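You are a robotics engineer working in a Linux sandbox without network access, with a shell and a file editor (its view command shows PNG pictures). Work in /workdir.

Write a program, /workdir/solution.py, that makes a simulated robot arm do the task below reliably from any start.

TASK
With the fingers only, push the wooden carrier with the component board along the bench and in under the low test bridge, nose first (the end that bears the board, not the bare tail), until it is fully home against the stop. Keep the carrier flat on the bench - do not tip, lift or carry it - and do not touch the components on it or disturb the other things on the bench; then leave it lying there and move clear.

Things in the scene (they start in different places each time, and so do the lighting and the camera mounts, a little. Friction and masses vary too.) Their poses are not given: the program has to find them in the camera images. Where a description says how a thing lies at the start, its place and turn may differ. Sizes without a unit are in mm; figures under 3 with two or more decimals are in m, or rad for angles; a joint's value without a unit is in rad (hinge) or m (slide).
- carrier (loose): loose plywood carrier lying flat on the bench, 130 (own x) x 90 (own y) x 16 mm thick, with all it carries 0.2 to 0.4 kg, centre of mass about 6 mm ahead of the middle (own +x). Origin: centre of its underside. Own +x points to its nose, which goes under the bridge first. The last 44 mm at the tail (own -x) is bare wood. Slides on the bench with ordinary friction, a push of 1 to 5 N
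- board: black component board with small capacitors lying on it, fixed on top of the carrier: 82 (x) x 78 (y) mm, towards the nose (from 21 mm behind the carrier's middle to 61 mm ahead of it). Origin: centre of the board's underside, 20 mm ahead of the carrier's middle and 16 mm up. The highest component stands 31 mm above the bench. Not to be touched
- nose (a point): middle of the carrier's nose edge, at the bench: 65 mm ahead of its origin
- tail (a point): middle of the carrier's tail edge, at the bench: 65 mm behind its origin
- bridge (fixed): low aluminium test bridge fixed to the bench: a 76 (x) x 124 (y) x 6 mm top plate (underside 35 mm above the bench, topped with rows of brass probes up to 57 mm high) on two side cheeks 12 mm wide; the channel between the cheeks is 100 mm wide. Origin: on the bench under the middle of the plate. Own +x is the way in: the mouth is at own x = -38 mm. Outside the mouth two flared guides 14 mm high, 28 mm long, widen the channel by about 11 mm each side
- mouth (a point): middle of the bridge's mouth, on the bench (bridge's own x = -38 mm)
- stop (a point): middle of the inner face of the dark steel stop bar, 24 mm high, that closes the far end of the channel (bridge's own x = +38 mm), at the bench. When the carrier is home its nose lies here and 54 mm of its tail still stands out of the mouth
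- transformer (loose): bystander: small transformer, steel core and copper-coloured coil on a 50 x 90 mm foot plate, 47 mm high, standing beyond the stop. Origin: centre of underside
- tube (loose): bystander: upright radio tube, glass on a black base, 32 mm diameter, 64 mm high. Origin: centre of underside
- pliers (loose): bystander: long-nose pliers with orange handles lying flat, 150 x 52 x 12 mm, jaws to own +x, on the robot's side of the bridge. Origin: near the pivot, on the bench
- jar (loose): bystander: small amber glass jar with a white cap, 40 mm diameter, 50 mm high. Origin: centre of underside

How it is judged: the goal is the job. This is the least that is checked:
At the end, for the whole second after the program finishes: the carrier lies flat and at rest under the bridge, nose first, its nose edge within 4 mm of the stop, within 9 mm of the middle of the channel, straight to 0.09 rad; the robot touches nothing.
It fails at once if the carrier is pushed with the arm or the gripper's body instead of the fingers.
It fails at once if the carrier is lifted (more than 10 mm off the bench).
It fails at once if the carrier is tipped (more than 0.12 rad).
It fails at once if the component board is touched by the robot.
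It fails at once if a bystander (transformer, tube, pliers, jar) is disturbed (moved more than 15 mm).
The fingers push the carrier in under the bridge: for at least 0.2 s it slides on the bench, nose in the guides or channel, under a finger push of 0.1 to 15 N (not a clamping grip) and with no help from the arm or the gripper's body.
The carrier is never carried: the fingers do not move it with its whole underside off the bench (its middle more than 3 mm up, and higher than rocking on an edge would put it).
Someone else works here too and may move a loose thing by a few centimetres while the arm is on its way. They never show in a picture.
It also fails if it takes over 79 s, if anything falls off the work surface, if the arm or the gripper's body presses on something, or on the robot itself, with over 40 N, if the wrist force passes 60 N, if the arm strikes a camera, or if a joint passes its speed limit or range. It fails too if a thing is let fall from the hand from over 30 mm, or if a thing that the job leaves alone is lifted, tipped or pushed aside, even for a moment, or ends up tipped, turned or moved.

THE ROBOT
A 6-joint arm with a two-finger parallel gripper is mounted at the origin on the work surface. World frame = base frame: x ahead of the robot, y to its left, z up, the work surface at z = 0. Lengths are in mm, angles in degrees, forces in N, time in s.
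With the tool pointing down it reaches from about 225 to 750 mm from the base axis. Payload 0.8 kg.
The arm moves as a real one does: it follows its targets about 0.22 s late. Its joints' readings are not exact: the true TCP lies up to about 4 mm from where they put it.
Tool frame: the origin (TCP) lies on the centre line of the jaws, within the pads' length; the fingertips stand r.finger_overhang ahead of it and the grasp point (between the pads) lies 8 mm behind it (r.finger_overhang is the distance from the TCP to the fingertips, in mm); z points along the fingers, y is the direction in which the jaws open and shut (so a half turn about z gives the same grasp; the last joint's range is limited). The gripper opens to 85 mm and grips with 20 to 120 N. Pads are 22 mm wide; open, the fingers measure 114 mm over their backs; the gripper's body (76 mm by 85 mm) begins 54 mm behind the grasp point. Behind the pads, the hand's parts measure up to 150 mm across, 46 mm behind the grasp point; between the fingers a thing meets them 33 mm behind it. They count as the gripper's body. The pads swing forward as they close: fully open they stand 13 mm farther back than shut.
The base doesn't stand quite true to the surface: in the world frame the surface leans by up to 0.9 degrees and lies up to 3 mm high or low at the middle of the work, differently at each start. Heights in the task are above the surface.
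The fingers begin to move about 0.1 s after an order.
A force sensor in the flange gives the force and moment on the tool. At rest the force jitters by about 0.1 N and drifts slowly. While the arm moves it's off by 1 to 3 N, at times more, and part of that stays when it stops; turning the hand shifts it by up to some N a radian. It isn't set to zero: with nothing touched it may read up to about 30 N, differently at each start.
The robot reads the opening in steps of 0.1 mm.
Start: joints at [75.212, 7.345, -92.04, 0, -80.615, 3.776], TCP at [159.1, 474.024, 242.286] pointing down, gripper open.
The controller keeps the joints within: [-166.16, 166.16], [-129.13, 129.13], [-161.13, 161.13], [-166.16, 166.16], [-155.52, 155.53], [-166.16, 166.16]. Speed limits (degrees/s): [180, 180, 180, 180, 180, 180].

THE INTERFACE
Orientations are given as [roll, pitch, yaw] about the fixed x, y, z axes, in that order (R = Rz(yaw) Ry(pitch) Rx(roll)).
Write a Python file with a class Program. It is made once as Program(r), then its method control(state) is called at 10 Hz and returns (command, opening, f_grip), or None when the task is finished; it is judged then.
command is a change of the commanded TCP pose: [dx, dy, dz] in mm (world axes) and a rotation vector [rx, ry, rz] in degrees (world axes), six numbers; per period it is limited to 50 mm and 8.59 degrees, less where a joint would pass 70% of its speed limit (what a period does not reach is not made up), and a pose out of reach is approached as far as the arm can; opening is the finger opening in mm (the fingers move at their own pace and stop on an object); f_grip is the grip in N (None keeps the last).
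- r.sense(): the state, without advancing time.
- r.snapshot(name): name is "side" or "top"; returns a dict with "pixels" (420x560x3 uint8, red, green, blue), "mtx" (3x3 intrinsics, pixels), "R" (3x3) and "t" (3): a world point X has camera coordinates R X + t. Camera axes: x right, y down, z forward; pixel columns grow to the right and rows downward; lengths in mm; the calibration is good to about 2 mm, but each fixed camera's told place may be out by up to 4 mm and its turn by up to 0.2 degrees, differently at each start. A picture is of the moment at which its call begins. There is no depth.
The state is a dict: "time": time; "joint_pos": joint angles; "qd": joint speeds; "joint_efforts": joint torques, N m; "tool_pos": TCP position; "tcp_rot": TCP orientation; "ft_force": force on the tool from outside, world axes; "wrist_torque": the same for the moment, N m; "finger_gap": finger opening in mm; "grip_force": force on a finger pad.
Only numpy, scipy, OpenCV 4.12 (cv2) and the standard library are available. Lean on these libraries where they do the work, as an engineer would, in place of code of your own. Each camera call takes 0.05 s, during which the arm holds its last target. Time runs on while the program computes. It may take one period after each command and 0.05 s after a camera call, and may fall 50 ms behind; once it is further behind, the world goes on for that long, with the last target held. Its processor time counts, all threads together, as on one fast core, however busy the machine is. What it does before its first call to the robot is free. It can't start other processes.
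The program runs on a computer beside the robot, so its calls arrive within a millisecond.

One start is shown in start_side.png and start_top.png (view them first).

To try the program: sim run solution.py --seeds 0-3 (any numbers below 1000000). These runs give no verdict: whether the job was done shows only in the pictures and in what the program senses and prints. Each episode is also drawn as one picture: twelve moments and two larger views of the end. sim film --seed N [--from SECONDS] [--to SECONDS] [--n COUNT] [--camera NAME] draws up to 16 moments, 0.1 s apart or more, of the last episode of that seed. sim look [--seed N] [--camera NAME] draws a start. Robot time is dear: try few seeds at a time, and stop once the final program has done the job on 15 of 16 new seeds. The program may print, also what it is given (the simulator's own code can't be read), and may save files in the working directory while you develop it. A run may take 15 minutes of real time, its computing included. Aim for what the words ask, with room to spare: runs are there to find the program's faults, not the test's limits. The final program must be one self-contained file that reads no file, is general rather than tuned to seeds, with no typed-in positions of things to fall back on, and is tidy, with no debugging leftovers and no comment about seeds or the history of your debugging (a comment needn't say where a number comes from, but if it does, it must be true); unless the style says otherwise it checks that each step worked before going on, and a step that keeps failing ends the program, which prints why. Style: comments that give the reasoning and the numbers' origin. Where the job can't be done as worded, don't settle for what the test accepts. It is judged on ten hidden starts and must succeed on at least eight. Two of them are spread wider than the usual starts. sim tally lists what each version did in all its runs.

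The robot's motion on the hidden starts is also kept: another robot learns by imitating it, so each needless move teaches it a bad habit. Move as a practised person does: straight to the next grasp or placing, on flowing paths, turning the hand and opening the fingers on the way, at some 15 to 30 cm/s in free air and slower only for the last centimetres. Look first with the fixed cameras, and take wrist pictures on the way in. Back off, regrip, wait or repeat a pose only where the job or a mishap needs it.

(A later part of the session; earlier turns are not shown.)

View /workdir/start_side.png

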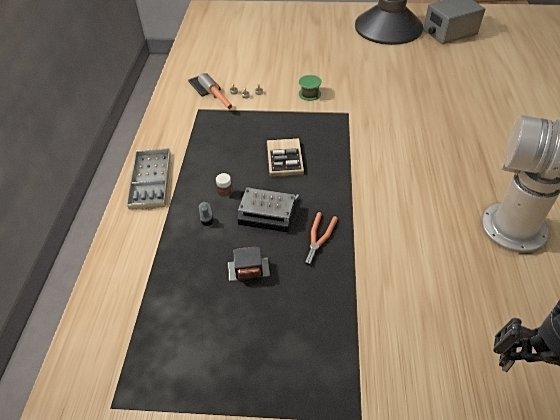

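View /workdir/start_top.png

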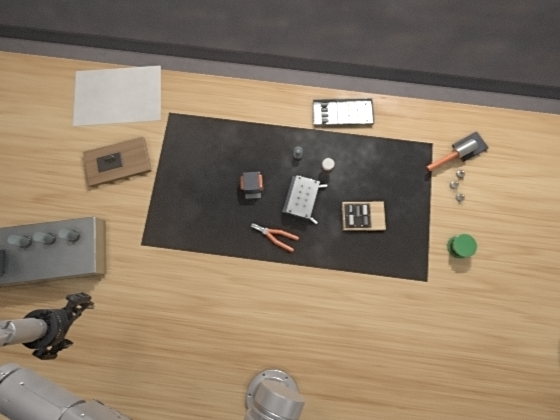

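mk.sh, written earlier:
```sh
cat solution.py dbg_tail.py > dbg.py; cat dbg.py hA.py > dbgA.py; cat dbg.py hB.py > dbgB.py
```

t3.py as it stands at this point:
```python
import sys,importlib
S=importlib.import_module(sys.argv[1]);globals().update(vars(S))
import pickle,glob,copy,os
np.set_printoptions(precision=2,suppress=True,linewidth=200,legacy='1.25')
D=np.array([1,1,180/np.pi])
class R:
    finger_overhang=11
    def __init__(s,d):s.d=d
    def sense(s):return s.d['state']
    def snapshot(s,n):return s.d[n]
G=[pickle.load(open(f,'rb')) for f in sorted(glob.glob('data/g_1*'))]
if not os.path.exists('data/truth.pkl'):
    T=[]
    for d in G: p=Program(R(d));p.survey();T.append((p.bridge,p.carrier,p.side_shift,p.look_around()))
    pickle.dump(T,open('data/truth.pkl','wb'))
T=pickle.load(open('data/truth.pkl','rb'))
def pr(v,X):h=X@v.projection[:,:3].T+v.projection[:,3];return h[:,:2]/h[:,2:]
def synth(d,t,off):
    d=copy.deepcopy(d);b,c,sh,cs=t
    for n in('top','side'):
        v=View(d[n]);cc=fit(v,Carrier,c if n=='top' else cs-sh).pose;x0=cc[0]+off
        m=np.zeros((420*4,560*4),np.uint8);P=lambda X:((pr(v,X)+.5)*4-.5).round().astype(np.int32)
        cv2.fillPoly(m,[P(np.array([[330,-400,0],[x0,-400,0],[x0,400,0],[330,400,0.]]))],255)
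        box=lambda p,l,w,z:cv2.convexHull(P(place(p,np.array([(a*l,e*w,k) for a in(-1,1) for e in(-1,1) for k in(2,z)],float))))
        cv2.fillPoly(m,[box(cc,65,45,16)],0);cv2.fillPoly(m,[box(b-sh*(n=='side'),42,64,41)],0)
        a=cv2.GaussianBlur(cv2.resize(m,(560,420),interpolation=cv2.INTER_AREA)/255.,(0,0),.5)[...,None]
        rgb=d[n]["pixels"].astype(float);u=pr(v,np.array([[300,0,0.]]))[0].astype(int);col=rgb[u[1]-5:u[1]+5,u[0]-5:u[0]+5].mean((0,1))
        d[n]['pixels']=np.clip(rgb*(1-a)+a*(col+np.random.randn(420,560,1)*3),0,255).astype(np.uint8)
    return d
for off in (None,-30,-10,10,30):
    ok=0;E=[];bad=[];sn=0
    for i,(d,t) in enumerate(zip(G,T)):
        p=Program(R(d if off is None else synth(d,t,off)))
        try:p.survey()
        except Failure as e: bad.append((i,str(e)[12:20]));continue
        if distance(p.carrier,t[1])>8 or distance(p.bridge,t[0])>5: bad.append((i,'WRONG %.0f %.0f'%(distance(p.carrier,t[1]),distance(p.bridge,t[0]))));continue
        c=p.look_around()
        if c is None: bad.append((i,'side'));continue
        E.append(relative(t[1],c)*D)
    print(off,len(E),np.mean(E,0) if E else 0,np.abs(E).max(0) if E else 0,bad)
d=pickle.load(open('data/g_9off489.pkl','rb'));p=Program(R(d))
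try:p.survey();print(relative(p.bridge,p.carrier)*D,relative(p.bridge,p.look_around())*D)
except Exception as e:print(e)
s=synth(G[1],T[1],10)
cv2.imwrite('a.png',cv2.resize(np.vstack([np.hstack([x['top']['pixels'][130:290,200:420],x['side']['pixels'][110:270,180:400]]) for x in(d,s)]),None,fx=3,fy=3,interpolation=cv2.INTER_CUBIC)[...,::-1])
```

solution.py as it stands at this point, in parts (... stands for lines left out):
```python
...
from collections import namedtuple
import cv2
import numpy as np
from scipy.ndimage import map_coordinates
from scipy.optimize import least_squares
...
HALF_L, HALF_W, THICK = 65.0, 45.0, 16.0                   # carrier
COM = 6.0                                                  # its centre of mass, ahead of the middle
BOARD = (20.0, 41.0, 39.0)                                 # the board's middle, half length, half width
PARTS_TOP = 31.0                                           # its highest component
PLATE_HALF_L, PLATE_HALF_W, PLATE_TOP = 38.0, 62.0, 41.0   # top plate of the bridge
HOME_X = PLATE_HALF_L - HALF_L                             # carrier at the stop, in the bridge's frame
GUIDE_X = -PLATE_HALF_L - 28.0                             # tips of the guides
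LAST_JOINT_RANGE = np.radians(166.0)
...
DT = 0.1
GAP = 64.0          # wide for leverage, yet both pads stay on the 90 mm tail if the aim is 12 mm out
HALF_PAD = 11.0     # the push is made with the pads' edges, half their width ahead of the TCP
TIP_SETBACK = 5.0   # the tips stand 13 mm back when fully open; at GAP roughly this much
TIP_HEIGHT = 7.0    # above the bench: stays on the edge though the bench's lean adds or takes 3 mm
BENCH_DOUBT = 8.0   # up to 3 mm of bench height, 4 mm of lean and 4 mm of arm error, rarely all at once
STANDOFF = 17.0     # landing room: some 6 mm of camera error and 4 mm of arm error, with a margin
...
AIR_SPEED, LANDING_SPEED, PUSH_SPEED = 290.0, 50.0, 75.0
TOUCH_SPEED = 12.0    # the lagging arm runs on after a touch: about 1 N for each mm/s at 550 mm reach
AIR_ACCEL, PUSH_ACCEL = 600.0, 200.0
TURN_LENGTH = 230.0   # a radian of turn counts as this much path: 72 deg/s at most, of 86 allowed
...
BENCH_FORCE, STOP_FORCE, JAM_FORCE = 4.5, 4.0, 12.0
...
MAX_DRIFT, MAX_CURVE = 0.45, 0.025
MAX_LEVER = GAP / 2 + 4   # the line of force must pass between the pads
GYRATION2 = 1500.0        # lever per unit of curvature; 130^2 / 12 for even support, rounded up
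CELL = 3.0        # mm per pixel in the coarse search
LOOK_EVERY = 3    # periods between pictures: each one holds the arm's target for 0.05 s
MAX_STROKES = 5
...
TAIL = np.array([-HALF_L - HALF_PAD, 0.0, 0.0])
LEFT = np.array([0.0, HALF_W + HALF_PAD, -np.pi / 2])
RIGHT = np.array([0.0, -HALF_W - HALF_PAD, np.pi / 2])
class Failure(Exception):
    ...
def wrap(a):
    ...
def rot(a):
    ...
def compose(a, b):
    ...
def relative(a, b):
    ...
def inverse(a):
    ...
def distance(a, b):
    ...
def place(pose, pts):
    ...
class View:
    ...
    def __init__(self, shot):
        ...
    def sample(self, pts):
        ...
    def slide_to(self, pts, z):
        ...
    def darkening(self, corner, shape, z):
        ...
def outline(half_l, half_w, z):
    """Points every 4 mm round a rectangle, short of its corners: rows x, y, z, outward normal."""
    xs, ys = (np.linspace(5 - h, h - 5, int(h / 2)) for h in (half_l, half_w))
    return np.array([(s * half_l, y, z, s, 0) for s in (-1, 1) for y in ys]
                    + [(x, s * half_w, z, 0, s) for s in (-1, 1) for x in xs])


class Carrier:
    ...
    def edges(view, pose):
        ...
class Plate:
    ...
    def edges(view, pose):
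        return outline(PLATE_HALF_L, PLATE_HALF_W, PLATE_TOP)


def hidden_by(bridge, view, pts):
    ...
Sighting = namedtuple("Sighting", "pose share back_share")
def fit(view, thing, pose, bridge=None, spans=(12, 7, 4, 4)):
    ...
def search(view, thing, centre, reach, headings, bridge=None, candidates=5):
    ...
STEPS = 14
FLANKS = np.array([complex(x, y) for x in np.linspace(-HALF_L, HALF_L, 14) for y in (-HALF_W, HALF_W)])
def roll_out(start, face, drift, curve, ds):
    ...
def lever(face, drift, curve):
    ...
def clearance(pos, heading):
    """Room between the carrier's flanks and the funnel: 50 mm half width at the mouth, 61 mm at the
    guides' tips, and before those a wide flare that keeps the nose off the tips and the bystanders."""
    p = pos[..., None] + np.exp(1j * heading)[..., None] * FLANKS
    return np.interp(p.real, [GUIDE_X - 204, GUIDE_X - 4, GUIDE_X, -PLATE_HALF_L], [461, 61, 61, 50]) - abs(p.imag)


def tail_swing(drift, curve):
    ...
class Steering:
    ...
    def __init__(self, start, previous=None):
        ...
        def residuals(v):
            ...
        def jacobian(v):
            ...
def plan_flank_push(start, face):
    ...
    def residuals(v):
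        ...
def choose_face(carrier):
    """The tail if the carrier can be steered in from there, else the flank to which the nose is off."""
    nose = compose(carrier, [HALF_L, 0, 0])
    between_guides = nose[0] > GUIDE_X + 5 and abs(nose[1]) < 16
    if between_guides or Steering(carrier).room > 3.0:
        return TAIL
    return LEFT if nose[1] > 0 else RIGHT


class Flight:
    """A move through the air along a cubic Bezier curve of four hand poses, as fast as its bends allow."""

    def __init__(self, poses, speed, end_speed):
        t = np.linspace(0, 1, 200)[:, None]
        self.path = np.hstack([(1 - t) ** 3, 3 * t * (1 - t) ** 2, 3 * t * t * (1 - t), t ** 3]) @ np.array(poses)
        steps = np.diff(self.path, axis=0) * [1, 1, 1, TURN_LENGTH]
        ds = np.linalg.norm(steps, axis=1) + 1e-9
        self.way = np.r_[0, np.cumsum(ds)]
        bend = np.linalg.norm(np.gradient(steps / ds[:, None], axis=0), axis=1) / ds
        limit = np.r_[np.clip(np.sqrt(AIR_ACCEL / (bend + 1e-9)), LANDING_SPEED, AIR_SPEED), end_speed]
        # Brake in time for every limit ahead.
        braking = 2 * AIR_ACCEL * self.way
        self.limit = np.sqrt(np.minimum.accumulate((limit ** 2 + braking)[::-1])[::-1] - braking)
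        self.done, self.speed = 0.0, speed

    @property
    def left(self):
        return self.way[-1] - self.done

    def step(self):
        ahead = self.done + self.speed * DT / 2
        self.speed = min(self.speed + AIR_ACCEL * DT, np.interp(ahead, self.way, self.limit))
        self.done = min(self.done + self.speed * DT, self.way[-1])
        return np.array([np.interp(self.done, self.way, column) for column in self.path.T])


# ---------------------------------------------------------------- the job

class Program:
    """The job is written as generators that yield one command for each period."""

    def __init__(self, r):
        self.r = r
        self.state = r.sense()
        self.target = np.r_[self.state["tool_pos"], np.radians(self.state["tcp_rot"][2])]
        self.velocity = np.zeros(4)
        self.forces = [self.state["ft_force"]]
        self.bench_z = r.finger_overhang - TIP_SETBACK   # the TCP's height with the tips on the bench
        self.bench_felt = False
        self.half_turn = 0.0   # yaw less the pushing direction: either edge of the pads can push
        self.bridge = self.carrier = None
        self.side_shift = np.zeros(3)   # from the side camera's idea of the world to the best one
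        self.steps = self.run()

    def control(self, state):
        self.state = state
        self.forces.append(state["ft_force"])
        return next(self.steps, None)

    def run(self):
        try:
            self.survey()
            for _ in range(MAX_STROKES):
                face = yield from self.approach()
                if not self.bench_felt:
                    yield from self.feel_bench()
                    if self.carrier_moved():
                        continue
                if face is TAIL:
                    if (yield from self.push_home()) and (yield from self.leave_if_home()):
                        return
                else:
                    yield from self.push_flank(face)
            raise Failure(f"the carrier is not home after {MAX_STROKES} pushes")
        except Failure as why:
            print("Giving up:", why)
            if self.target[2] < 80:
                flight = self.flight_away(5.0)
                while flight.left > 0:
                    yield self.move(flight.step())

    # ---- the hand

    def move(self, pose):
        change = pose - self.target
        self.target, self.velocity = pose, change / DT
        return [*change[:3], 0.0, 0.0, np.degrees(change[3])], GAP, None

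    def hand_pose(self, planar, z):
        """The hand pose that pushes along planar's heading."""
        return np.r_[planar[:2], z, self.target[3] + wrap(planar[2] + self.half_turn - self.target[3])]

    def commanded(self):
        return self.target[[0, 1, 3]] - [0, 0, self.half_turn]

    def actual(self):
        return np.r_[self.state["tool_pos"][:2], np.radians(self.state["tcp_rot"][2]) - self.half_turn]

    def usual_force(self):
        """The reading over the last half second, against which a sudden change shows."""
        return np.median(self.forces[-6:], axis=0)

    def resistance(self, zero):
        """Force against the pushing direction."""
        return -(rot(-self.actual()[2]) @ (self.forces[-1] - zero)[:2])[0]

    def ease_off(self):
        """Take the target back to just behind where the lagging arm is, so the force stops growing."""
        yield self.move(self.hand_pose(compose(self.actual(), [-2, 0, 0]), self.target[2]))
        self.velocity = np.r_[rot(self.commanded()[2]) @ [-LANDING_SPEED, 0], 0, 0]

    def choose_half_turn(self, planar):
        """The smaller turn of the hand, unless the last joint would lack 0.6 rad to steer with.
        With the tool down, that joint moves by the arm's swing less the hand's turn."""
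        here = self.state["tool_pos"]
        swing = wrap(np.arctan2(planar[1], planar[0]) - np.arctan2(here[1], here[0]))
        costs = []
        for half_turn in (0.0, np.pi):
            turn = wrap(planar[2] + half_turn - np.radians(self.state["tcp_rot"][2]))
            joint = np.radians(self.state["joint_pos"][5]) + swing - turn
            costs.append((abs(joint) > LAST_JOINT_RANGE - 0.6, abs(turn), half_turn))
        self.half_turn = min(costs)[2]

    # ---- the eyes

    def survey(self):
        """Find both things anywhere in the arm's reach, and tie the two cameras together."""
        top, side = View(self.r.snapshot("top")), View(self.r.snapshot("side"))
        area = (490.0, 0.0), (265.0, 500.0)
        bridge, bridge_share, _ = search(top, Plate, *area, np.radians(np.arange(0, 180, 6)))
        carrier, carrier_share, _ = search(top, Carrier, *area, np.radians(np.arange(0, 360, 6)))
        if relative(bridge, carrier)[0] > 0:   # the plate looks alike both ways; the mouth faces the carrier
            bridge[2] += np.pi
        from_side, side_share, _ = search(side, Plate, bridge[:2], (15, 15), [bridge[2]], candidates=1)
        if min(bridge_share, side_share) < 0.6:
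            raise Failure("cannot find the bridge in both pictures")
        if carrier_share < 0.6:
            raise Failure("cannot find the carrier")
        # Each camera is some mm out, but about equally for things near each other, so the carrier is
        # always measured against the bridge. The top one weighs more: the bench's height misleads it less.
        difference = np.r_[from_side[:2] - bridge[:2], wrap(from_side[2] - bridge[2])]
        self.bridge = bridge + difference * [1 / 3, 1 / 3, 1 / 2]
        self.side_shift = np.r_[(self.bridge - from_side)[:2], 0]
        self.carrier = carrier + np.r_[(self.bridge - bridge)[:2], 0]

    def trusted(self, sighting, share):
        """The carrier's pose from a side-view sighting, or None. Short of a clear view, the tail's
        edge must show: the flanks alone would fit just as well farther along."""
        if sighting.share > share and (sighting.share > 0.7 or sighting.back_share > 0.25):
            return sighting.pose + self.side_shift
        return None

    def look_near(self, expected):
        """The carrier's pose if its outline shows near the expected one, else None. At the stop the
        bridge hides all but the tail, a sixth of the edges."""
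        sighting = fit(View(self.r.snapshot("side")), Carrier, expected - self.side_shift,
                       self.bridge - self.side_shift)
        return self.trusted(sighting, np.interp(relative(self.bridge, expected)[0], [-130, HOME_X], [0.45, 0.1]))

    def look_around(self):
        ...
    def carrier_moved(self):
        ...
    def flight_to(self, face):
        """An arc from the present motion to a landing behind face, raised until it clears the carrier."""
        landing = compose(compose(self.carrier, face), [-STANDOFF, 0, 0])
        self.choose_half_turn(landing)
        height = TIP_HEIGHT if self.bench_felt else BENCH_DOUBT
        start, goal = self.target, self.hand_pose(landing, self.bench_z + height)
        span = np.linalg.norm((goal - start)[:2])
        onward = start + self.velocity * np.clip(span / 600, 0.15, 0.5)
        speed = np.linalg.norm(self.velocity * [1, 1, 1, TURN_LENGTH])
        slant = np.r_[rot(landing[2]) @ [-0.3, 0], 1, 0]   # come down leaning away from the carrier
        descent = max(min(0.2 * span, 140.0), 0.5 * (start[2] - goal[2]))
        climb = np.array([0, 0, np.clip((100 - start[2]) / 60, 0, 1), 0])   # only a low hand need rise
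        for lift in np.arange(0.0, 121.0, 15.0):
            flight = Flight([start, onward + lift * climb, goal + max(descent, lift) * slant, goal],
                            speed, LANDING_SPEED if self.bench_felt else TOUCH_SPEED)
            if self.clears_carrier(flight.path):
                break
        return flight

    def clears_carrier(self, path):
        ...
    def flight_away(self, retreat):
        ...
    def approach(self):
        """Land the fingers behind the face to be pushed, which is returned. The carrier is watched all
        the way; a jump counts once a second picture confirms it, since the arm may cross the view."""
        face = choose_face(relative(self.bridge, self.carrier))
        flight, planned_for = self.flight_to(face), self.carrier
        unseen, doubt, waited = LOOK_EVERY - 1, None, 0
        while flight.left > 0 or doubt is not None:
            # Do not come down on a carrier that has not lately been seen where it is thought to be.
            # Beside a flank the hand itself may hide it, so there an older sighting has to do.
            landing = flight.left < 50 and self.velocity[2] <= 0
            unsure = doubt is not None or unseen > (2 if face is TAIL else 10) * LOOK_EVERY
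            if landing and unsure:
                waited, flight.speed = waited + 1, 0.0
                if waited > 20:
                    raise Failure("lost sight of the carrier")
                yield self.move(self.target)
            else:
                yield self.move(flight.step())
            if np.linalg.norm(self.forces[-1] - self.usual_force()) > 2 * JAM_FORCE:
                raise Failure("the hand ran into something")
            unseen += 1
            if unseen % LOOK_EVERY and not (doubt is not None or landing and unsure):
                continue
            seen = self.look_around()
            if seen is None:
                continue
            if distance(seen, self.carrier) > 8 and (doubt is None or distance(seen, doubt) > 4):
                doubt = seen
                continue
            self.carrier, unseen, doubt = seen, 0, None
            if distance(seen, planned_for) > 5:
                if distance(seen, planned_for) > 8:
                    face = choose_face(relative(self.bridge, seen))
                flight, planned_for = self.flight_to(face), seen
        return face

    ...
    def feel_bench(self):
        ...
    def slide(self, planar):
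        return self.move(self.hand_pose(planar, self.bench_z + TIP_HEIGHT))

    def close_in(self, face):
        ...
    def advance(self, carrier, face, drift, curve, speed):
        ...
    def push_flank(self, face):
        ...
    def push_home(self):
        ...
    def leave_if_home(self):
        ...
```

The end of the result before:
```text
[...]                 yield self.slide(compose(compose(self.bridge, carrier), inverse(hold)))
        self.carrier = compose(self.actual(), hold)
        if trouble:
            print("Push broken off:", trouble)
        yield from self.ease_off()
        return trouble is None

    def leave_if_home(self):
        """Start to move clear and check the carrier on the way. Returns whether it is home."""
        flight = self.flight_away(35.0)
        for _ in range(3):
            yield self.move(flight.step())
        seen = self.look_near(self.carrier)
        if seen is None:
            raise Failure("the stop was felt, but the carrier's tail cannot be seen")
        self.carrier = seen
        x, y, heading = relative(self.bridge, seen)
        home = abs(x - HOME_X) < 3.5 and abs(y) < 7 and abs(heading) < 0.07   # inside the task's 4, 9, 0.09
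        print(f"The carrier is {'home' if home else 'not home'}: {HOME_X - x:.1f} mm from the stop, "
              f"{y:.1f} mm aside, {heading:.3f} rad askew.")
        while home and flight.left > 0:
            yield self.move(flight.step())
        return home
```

```bash
cd /workdir; python3 - <<'E'
s=open('solution.py').read()
def rep(a,b):
    global s
    assert s.count(a)==1,a
    s=s.replace(a,b)
a=s.index("    def choose_half_turn");b=s.index("    # ---- the eyes")
s=s[:a]+'''    def choose_half_turn(self, landing, face):
        """The smaller turn of the hand, unless the last joint would come within 0.1 rad of its limit on
        landing or with the carrier steered 0.5 rad off the channel's axis. With the tool down, that
        joint moves by the arm's swing less the hand's turn."""
        here = self.state["tool_pos"]
        swing = wrap(np.arctan2(landing[1], landing[0]) - np.arctan2(here[1], here[0]))
        steering = wrap(self.bridge[2] + face[2] - landing[2]) + np.array([-0.5, 0.5])
        costs = []
        for half_turn in (0.0, np.pi):
            turn = wrap(landing[2] + half_turn - np.radians(self.state["tcp_rot"][2]))
            joint = np.radians(self.state["joint_pos"][5]) + swing - turn - np.r_[0.0, steering]
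            costs.append((abs(joint).max() > LAST_JOINT_RANGE - 0.1, abs(turn), half_turn))
        self.half_turn = min(costs)[2]

'''+s[b:]
rep("self.choose_half_turn(landing)","self.choose_half_turn(landing, face)")
rep('''    return np.interp(p.real, [GUIDE_X - 204, GUIDE_X - 4, GUIDE_X, -PLATE_HALF_L], [461, 61, 61, 50]) - abs(p.imag)''',
'''    half_width = np.interp(p.real, [GUIDE_X - 204, GUIDE_X - 4, GUIDE_X, -PLATE_HALF_L], [461, 61, 61, 50])
    return half_width - abs(p.imag)''')
rep("a wide flare that keeps the nose off the tips and the bystanders.","a 2:1 flare that keeps the nose from passing outside them.")
rep('''        return self.trusted(sighting, np.interp(relative(self.bridge, expected)[0], [-130, HOME_X], [0.45, 0.1]))''',
'''        needed = np.interp(relative(self.bridge, expected)[0], [GUIDE_X - HALF_L, HOME_X], [0.45, 0.1])
        return self.trusted(sighting, needed)''')
rep('''        self.path = np.hstack([(1 - t) ** 3, 3 * t * (1 - t) ** 2, 3 * t * t * (1 - t), t ** 3]) @ np.array(poses)''',
'''        weights = np.hstack([(1 - t) ** 3, 3 * t * (1 - t) ** 2, 3 * t * t * (1 - t), t ** 3])
        self.path = weights @ np.array(poses)''')
rep('''                if distance(seen, planned_for) > 8:
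''','''                if distance(seen, planned_for) > 8:
                    print(f"The carrier lies {distance(seen, planned_for):.0f} mm from where it was expected.")
''')
rep('''            if distance(seen, planned_for) > 5:
''','''            if distance(seen, planned_for) > 5:   # more than the two cameras differ
''')
rep("rows x, y, z, outward normal.","rows x, y, z, outward normal.")
rep('''        area = (490.0, 0.0), (265.0, 500.0)
''','''        area = (490.0, 0.0), (265.0, 500.0)   # middle and half size: the arm reaches from 225 to 750 mm
''')
rep('''        return self.move(self.hand_pose(planar, self.bench_z + TIP_HEIGHT))''','''        """A move at pushing height."""
        return self.move(self.hand_pose(planar, self.bench_z + TIP_HEIGHT))''')
rep('''        change = pose - self.target
''','''        """The command that takes the target to a hand pose."""
        change = pose - self.target
''')
rep('''    def commanded(self):
''','''    def commanded(self):
        """The target as a planar pose, heading the way the hand pushes."""
''')
rep('''    def actual(self):
''','''    def actual(self):
        """The same for where the lagging arm is now."""
''')
open('solution.py','w').write(s)
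E
sh mk.sh; cat dbg.py - > dbgD.py <<'E'
P2=Program
class Program(P2):
    n=0
    def resistance(s,z):
        x=relative(s.bridge,compose(s.actual(),inverse(TAIL)))[0]
        if s.n==0 and x>-100: s.n=1;return 20
        if s.n==1 and x>-33: s.n=2;return 9
        return super().resistance(z)
E
sim run dbgD.py --seeds 0; sim run solution.py --seeds 100-103
```

```text
seed 0: ran (13.97 s, 0.22 s of it while the program computed)
  peaks (forces smoothed over 0.04 s; joint_speed as a share of its limit): {'wrist_N': 10.98, 'joint_speed': 0.25}
  printed:
    bridge [629.   86.2  78.9] rel [-178.9   29.4    9. ] shift [4.2 0.4]
    landed t=4.3 face 0.0 half 0.0 rel [-177.3   29.8    9. ] room 4.5
    Push broken off: the carrier jammed
      look (7.3667, 'around', array([-91.2,   6.1,  -7. ])) [581.  -75.4  15.2]
    landed t=7.7 face 0.0 half 0.0 rel [-91.2   6.1  -7. ] room 4.0
    The carrier is not home: 3.7 mm from the stop, 0.5 mm aside, 0.012 rad askew.
    landed t=10.6 face 0.0 half 0.0 rel [-30.6   0.4   0.7] room 4.7
    The carrier is home: -0.4 mm from the stop, 0.4 mm aside, 0.005 rad askew.
    final [-26.6   0.4   0.3] z 8.5 cpu 0.48 0.04 q6 102 miss 0
    hold [77.1 -0.7 -0.2] [76.9 -0.5 -0.2] [76.6 -0.4 -0.4] [76.4 -0.5 -0.6] [77.3 -1.2 -0.4] [97.1 -1.4  1. ] [76.2 -0.3 -0.4] [75.9 -0.5 -0.5] [87.2 -0.3  0.1] [98.6  0.   0.2] [105.4   0.3   0.2]
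seed 0 drawn, picture: /workdir/pics/film_48_0.png
1 run
seed 100: ran (11.21 s, 0.21 s of it while the program computed)
  peaks (forces smoothed over 0.04 s; joint_speed as a share of its limit): {'wrist_N': 10.25, 'joint_speed': 0.25}
  printed:
    The carrier is home: 0.3 mm from the stop, 0.8 mm aside, 0.005 rad askew.
seed 101: ran (11.72 s, 0.22 s of it while the program computed)
  peaks (forces smoothed over 0.04 s; joint_speed as a share of its limit): {'wrist_N': 13.8, 'joint_speed': 0.24}
  printed:
    The carrier is home: 1.5 mm from the stop, -0.2 mm aside, -0.013 rad askew.
seed 102: ran (11.72 s, 0.22 s of it while the program computed)
  peaks (forces smoothed over 0.04 s; joint_speed as a share of its limit): {'wrist_N': 11.68, 'joint_speed': 0.28}
  printed:
    The carrier is home: -0.3 mm from the stop, 0.6 mm aside, 0.009 rad askew.
seed 103: ran (11.64 s, 0.19 s of it while the program computed)
  peaks (forces smoothed over 0.04 s; joint_speed as a share of its limit): {'wrist_N': 12.78, 'joint_speed': 0.28}
  printed:
    The carrier is home: 0.1 mm from the stop, 0.1 mm aside, -0.001 rad askew.
seed 100 drawn, picture: /workdir/pics/film_52_100.png
seed 101 drawn, picture: /workdir/pics/film_52_101.png
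seed 102 drawn, picture: /workdir/pics/film_52_102.png
seed 103 drawn, picture: /workdir/pics/film_52_103.png
4 run
```

```bash
cd /workdir; sim run solution.py --seeds 104-109; sim run solution.py --seeds 110-115
```

```text
seed 104: ran (11.51 s, 0.21 s of it while the program computed)
  peaks (forces smoothed over 0.04 s; joint_speed as a share of its limit): {'wrist_N': 16.44, 'joint_speed': 0.26}
  printed:
    The carrier is home: 0.4 mm from the stop, 0.5 mm aside, 0.007 rad askew.
seed 105: ran (11.36 s, 0.21 s of it while the program computed)
  peaks (forces smoothed over 0.04 s; joint_speed as a share of its limit): {'wrist_N': 12.01, 'joint_speed': 0.23}
  printed:
    The carrier is home: 1.2 mm from the stop, 0.2 mm aside, -0.006 rad askew.
seed 106: ran (11.92 s, 0.22 s of it while the program computed)
  peaks (forces smoothed over 0.04 s; joint_speed as a share of its limit): {'wrist_N': 10.6, 'joint_speed': 0.23}
  printed:
    The carrier is home: 0.4 mm from the stop, 0.3 mm aside, 0.001 rad askew.
seed 107: ran (11.72 s, 0.22 s of it while the program computed)
  peaks (forces smoothed over 0.04 s; joint_speed as a share of its limit): {'wrist_N': 9.96, 'joint_speed': 0.29}
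  printed:
    The carrier is home: 1.7 mm from the stop, 0.5 mm aside, 0.009 rad askew.
seed 108: ran (11.37 s, 0.12 s of it while the program computed)
  peaks (forces smoothed over 0.04 s; joint_speed as a share of its limit): {'wrist_N': 11.03, 'joint_speed': 0.25}
  printed:
    The carrier is home: 0.0 mm from the stop, -1.0 mm aside, -0.009 rad askew.
seed 109: ran (10.69 s, 0.19 s of it while the program computed)
  peaks (forces smoothed over 0.04 s; joint_speed as a share of its limit): {'wrist_N': 9.93, 'joint_speed': 0.24}
  printed:
    The carrier is home: 1.4 mm from the stop, -0.2 mm aside, -0.004 rad askew.
seed 104 drawn, picture: /workdir/pics/film_58_104.png
seed 105 drawn, picture: /workdir/pics/film_58_105.png
seed 106 drawn, picture: /workdir/pics/film_58_106.png
seed 107 drawn, picture: /workdir/pics/film_58_107.png
seed 108 drawn, picture: /workdir/pics/film_58_108.png
seed 109 drawn, picture: /workdir/pics/film_58_109.png
6 run
seed 110: ran (11.52 s, 0.23 s of it while the program computed)
  peaks (forces smoothed over 0.04 s; joint_speed as a share of its limit): {'wrist_N': 10.34, 'joint_speed': 0.25}
  printed:
    The carrier is home: 2.4 mm from the stop, -0.6 mm aside, -0.007 rad askew.
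seed 111: ran (11.54 s, 0.19 s of it while the program computed)
  peaks (forces smoothed over 0.04 s; joint_speed as a share of its limit): {'wrist_N': 10.49, 'joint_speed': 0.29}
  printed:
    The carrier is home: 1.8 mm from the stop, -2.4 mm aside, -0.037 rad askew.
seed 112: ran (11.42 s, 0.23 s of it while the program computed)
  peaks (forces smoothed over 0.04 s; joint_speed as a share of its limit): {'wrist_N': 13.01, 'joint_speed': 0.24}
  printed:
    The carrier is home: 1.1 mm from the stop, -0.6 mm aside, -0.014 rad askew.
seed 113: ran (11.56 s, 0.21 s of it while the program computed)
  peaks (forces smoothed over 0.04 s; joint_speed as a share of its limit): {'wrist_N': 16.52, 'joint_speed': 0.25}
  printed:
    The carrier is home: 0.5 mm from the stop, 0.8 mm aside, 0.005 rad askew.
seed 114: ran (11.72 s, 0.17 s of it while the program computed)
  peaks (forces smoothed over 0.04 s; joint_speed as a share of its limit): {'wrist_N': 9.26, 'joint_speed': 0.26}
  printed:
    The carrier is home: 2.0 mm from the stop, 1.8 mm aside, 0.032 rad askew.
seed 115: ran (11.62 s, 0.12 s of it while the program computed)
  peaks (forces smoothed over 0.04 s; joint_speed as a share of its limit): {'wrist_N': 10.19, 'joint_speed': 0.26}
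  printed:
    The carrier is home: 0.8 mm from the stop, -0.3 mm aside, 0.003 rad askew.
seed 110 drawn, picture: /workdir/pics/film_64_110.png
seed 111 drawn, picture: /workdir/pics/film_64_111.png
seed 112 drawn, picture: /workdir/pics/film_64_112.png
seed 113 drawn, picture: /workdir/pics/film_64_113.png
seed 114 drawn, picture: /workdir/pics/film_64_114.png
seed 115 drawn, picture: /workdir/pics/film_64_115.png
6 run
```

```bash
cd /workdir; python3 - <<'E'
import cv2,glob,numpy as np
A=[];B=[]
for s in range(100,116):
    im=cv2.imread(glob.glob('pics/film_*_%d.png'%s)[0]);c=im[800:1060,730:1010].copy();c=cv2.resize(c,None,fx=1.6,fy=1.6,interpolation=cv2.INTER_CUBIC);cv2.putText(c,str(s),(4,18),0,.7,(0,255,255),2);A.append(c)
cv2.imwrite('a.png',np.vstack([np.hstack(A[i:i+4]) for i in range(0,16,4)]))
E
sim tally | tail -8
```

View /workdir/a.png

View /workdir/pics/film_64_111.png

```text
version 9, dbgB.py: 2 runs, on seeds 6-7; peak wrist force 22 N, highest fall 0 mm, largest shift of a thing to be left alone 0 mm
version 10, dbg.py: 4 runs, on seeds 4,8-10; peak wrist force 13 N, highest fall 0 mm, largest shift of a thing to be left alone 0 mm
version 11, dbgC.py: 1 runs, on seeds 6; peak wrist force 22 N, highest fall 0 mm, largest shift of a thing to be left alone 0 mm
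version 12, dbgC.py: 1 runs, on seeds 6; peak wrist force 39 N, highest fall 0 mm, largest shift of a thing to be left alone 0 mm
version 13, dbgB.py: 2 runs, on seeds 8,10; peak wrist force 26 N, highest fall 0 mm, largest shift of a thing to be left alone 0 mm
version 14, dbgA.py: 2 runs, on seeds 4-5; peak wrist force 22 N, highest fall 0 mm, largest shift of a thing to be left alone 0 mm
version 15, dbgD.py: 1 runs, on seeds 0; peak wrist force 11 N, highest fall 0 mm, largest shift of a thing to be left alone 0 mm
version 16, solution.py as it stands: 16 runs, on seeds 100-115; peak wrist force 16 N, highest fall 0 mm, largest shift of a thing to be left alone 0 mm
```

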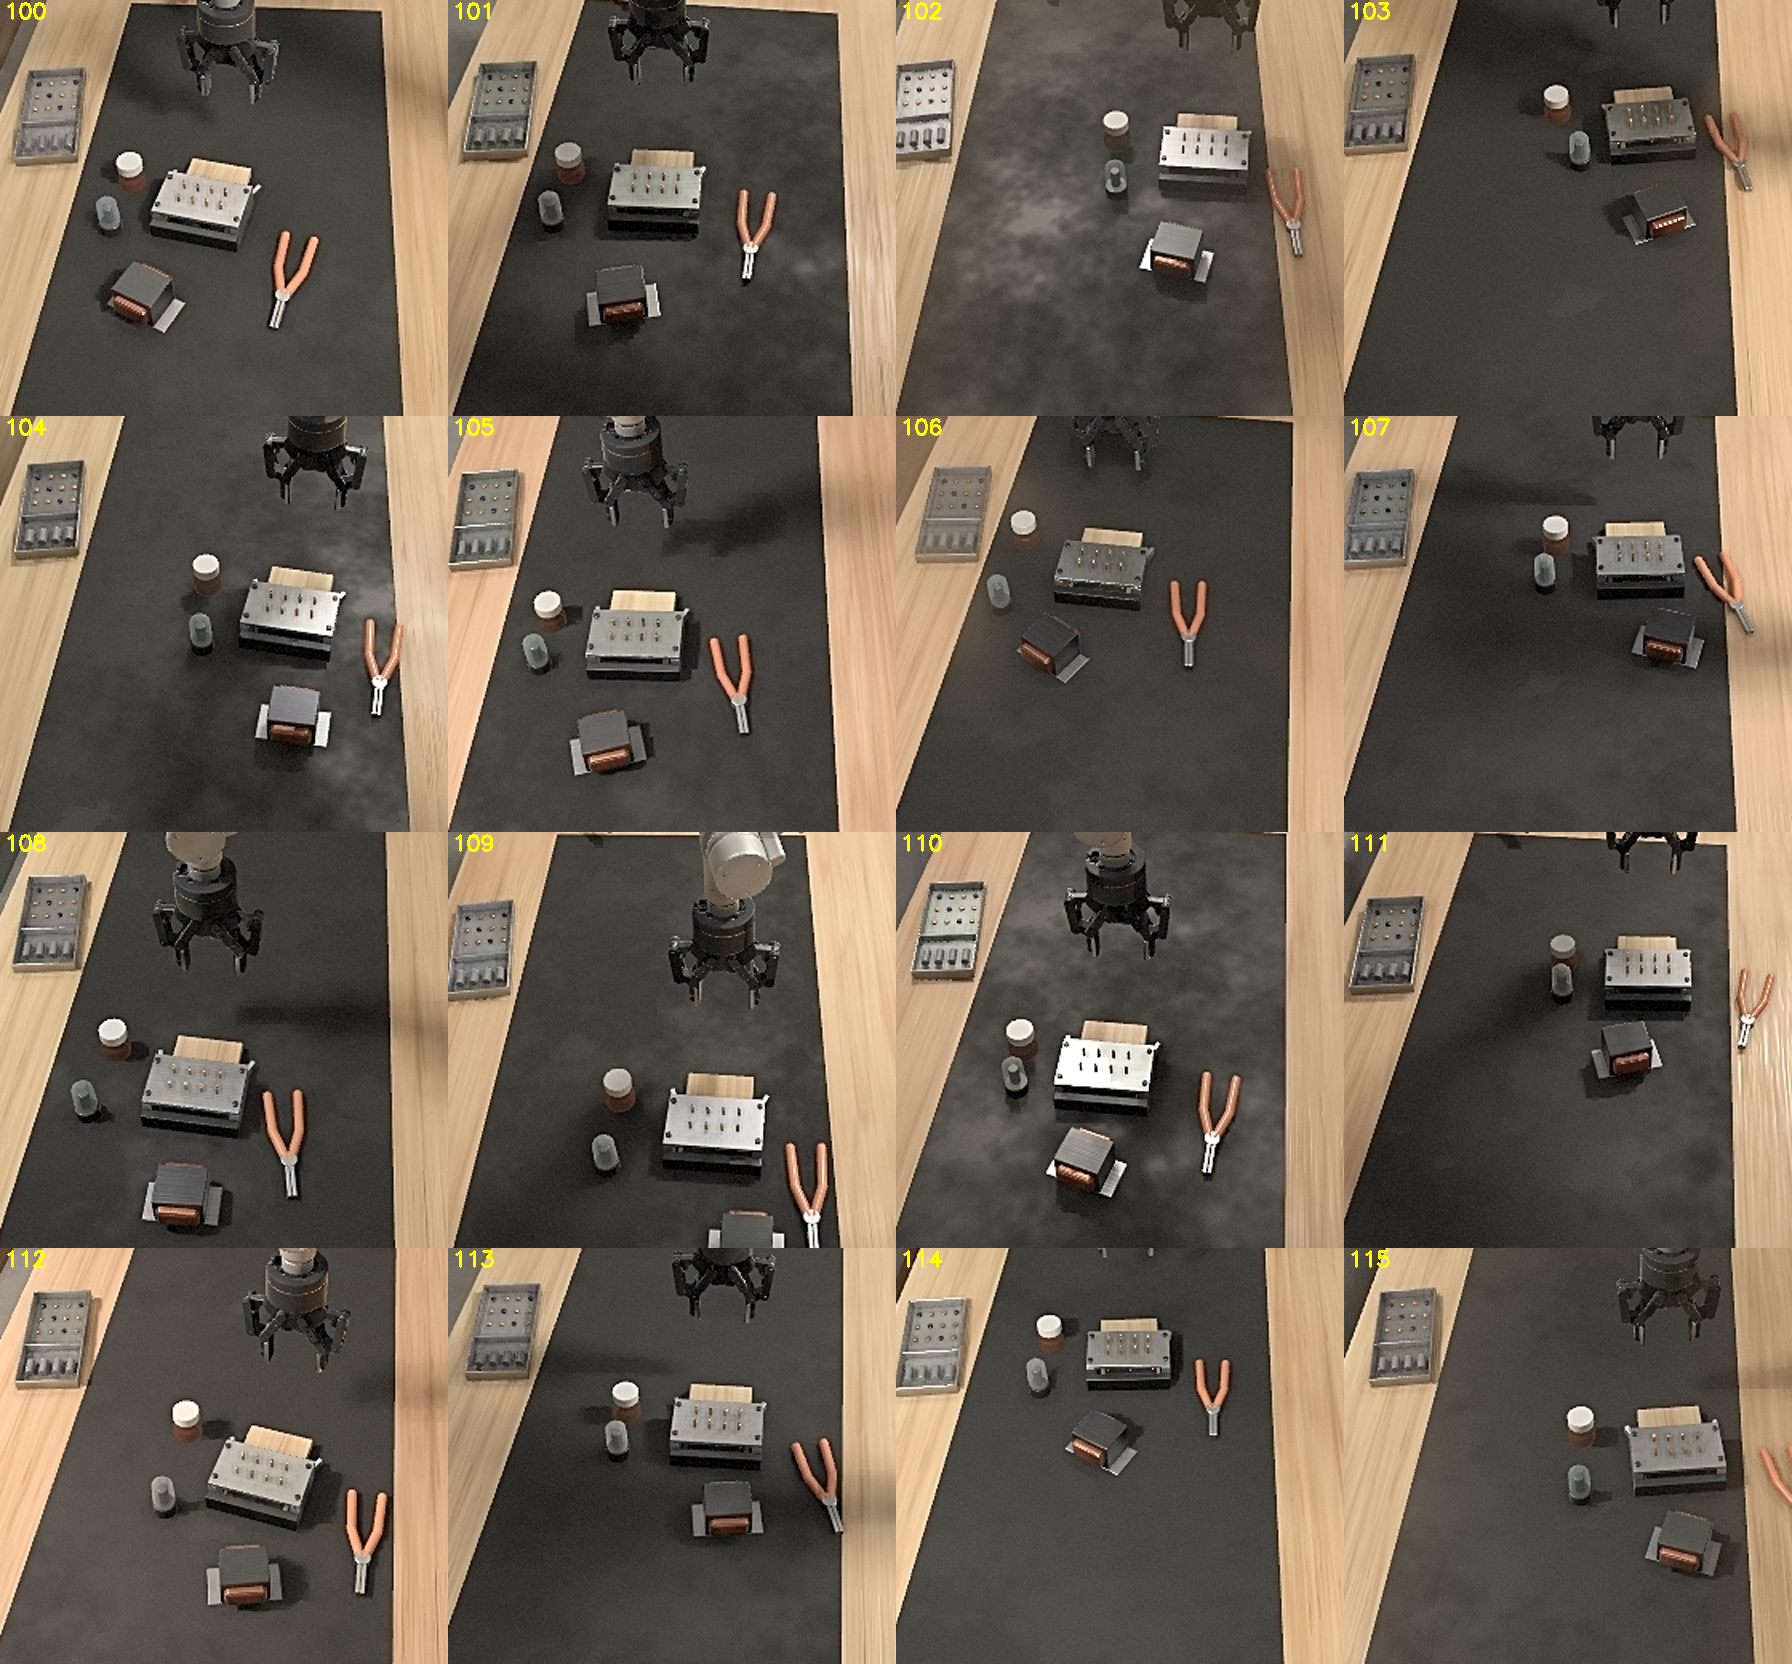

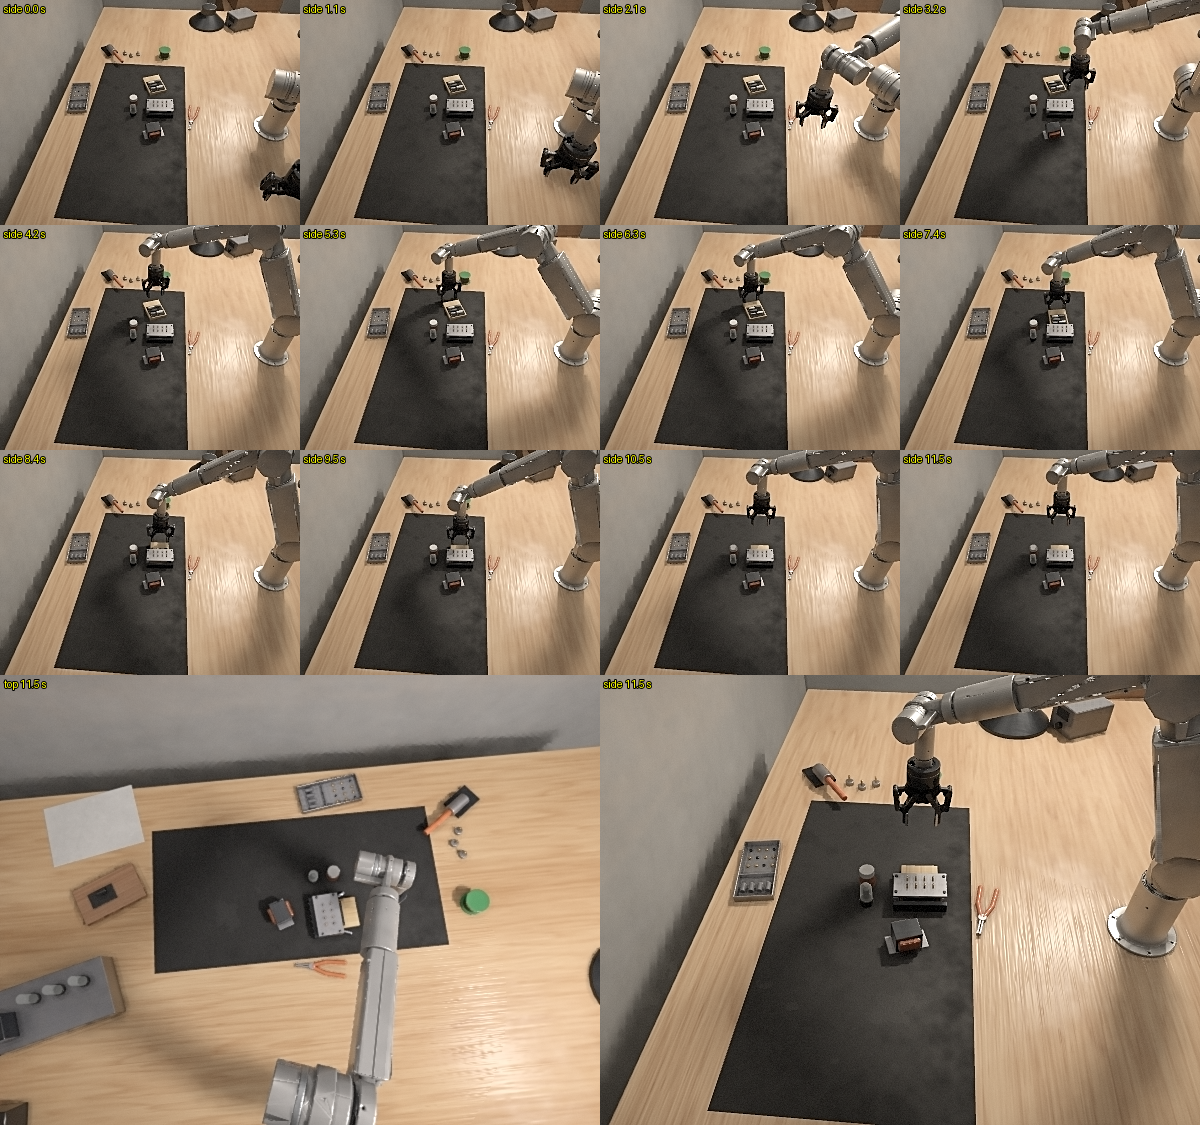

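```bash
cd /workdir; export OMP_NUM_THREADS=1; cp solution.py v16.py
sed -e 's/x0=cc\[0\]+off/x0=cc[1]+off/; s/\[\[330,-400,0\],\[x0,-400,0\],\[x0,400,0\],\[330,400,0.\]\]/[[330,-500,0],[780,-500,0],[780,x0,0],[330,x0,0.]]/; s/(None,-30,-10,10,30)/(-55,-30,0)/' t3.py > t6.py; python3 t6.py solution
python3 - <<'E'
s=open('solution.py').read()
def rep(a,b):
    global s
    assert s.count(a)==1,a
    s=s.replace(a,b)
rep('''        return outline(PLATE_HALF_L, PLATE_HALF_W, PLATE_TOP)
''','''        # Where the plate's 6 mm side shows wider than 3 mm, its two edges are easily confused: skip it.
        eye = rot(-pose[2]) @ (view.eye[:2] - pose[:2])
        e = outline(PLATE_HALF_L, PLATE_HALF_W, PLATE_TOP)
        return e[e[:, 3:] @ eye < 0.5 * view.eye[2]]
''')
rep('''Short of a clear view, the tail's
        edge must show: the flanks alone would fit just as well farther along."""
        if sighting.share > share and (sighting.share > 0.7 or sighting.back_share > 0.25):''','''The flanks alone would fit farther
        along too, so the tail's edge must show, or else (it may lie off the mat) most of the rest."""
        if sighting.share > share and (sighting.share > 0.55 or sighting.back_share > 0.25):''')
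open('s4.py','w').write(s)
E
python3 t6.py s4; python3 t3.py s4
cat > t7.py <<'E'
import sys,importlib,pickle,glob
globals().update(vars(importlib.import_module(sys.argv[1])))
np.set_printoptions(precision=1,suppress=True,linewidth=200,legacy='1.25')
class R:
    finger_overhang=11
    def __init__(s,d):s.d=d
    def sense(s):return s.d['state']
    def snapshot(s,n):return s.d[n]
o=[]
for f in sorted(glob.glob('data/r_*')):
    d=pickle.load(open(f,'rb'));P=d['pics'];p=Program(R({'top':P[0][2],'side':P[1][2],'state':d['log'][0][0]}));p.survey();p.r.d['side']=P[-1][2]
    o.append((relative(p.bridge,p.look_near(compose(p.bridge,[HOME_X,0,0])))-[HOME_X,0,0])*[1,1,57.3])
print(np.array(o).T)
o=[]
for f in sorted(glob.glob('data/g_1*')):
    p=Program(R(pickle.load(open(f,'rb'))));p.survey();o.append(relative(p.carrier,p.look_around())*[1,1,57.3])
print(np.array(o).T)
E
python3 t7.py solution; python3 t7.py s4
```

```text
-55 19 [0.33 0.23 0.04] [2.18 1.98 0.85] [(15, 'side')]
-30 19 [ 0.33  0.28 -0.  ] [2.17 1.95 1.17] [(15, 'side')]
0 19 [ 0.33  0.36 -0.07] [2.15 1.98 1.29] [(15, 'side')]
[-156.78   91.56  -12.03] [-157.11   92.86  -12.38]
-55 20 [0.77 0.34 0.01] [2.58 1.99 0.85] []
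-30 20 [ 0.76  0.39 -0.04] [2.56 2.2  1.18] []
0 20 [ 0.76  0.48 -0.11] [2.54 2.38 1.28] []
[-156.73   91.65  -12.06] [-156.33   92.94  -12.41]
None 20 [0.4  0.31 0.05] [2.58 1.97 0.65] []
-30 20 [0.24 0.25 0.06] [2.61 2.07 0.85] []
-10 20 [0.11 0.22 0.08] [2.68 2.08 1.24] []
10 20 [0.01 0.21 0.09] [2.58 2.14 1.06] []
30 20 [-0.09  0.18  0.16] [2.2  2.15 1.03] []
[-156.73   91.65  -12.06] [-156.33   92.94  -12.41]
[[-0.8  0.7 -0.1 -0.4  0.3  0.5  0.1 -0.5 -0.2  0.4  0.4]
 [ 0.2 -0.2 -0.1 -0.4  0.8  0.2 -0.3  0.2  0.2  0.4  0.1]
 [-0.   0.1 -0.2 -0.2  1.  -0.  -0.1  0.5  0.7  0.3  0.2]]
[[ 2.2  1.7 -0.4 -0.5  2.1  2.5 -0.3  0.1 -0.5  1.3  0.3 -0.5  0.4  0.2 -1.1  1.3  0.2 -1.1  0.6  1.3]
 [ 0.5  0.2  0.2  0.5 -0.3 -0.3  1.  -1.1  0.1 -0.5  0.1 -0.2 -0.9 -0.   1.9  1.4 -0.4  0.1  0.2  0.3]
 [-0.2 -0.  -0.4  0.1 -0.3  0.1  0.1  0.3 -0.   0.2  0.5 -0.3  0.1 -0.1 -0.4 -0.5  0.   0.1 -0.1 -0.3]]
[[-0.1  0.8  0.7  0.2  0.6  1.1  0.6  0.2  0.2  0.7  0.9]
 [ 0.2 -0.2 -0.1 -0.5  0.8  0.2 -0.4  0.3  0.2  0.4 -0. ]
 [-0.1  0.1 -0.2 -0.2  0.9 -0.  -0.1  0.4  0.7  0.2  0.2]]
[[ 2.8  2.   0.2  0.2  2.6  2.6  0.5  0.4  0.3  1.6  0.8  0.2  1.4  1.  -0.3  1.8  0.9  0.3  1.1  1.7]
 [ 0.7  0.1  0.4  0.6 -0.4 -0.3  1.1 -1.   0.2 -0.6 -0.   0.  -0.6  0.3  1.7  1.4 -0.4 -0.2  0.2  0.3]
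 [-0.2 -0.  -0.4  0.1 -0.3  0.1  0.1  0.3 -0.   0.2  0.5 -0.3  0.1 -0.1 -0.4 -0.5  0.   0.1 -0.1 -0.3]]
```

```bash
cd /workdir; cmp solution.py v16.py && mkdir -p dev && for f in *.py *.sh a.png b.png c.png data; do [ $f != solution.py ] && mv $f dev/; done; rm -rf __pycache__; ls; sim tally | tail -1; grep -nE "seed|open\(|pickle|DBG" solution.py
```

```text
dev
pics
solution.py
start_side.png
start_top.png
version 16, solution.py as it stands: 16 runs, on seeds 100-115; peak wrist force 16 N, highest fall 0 mm, largest shift of a thing to be left alone 0 mm
```

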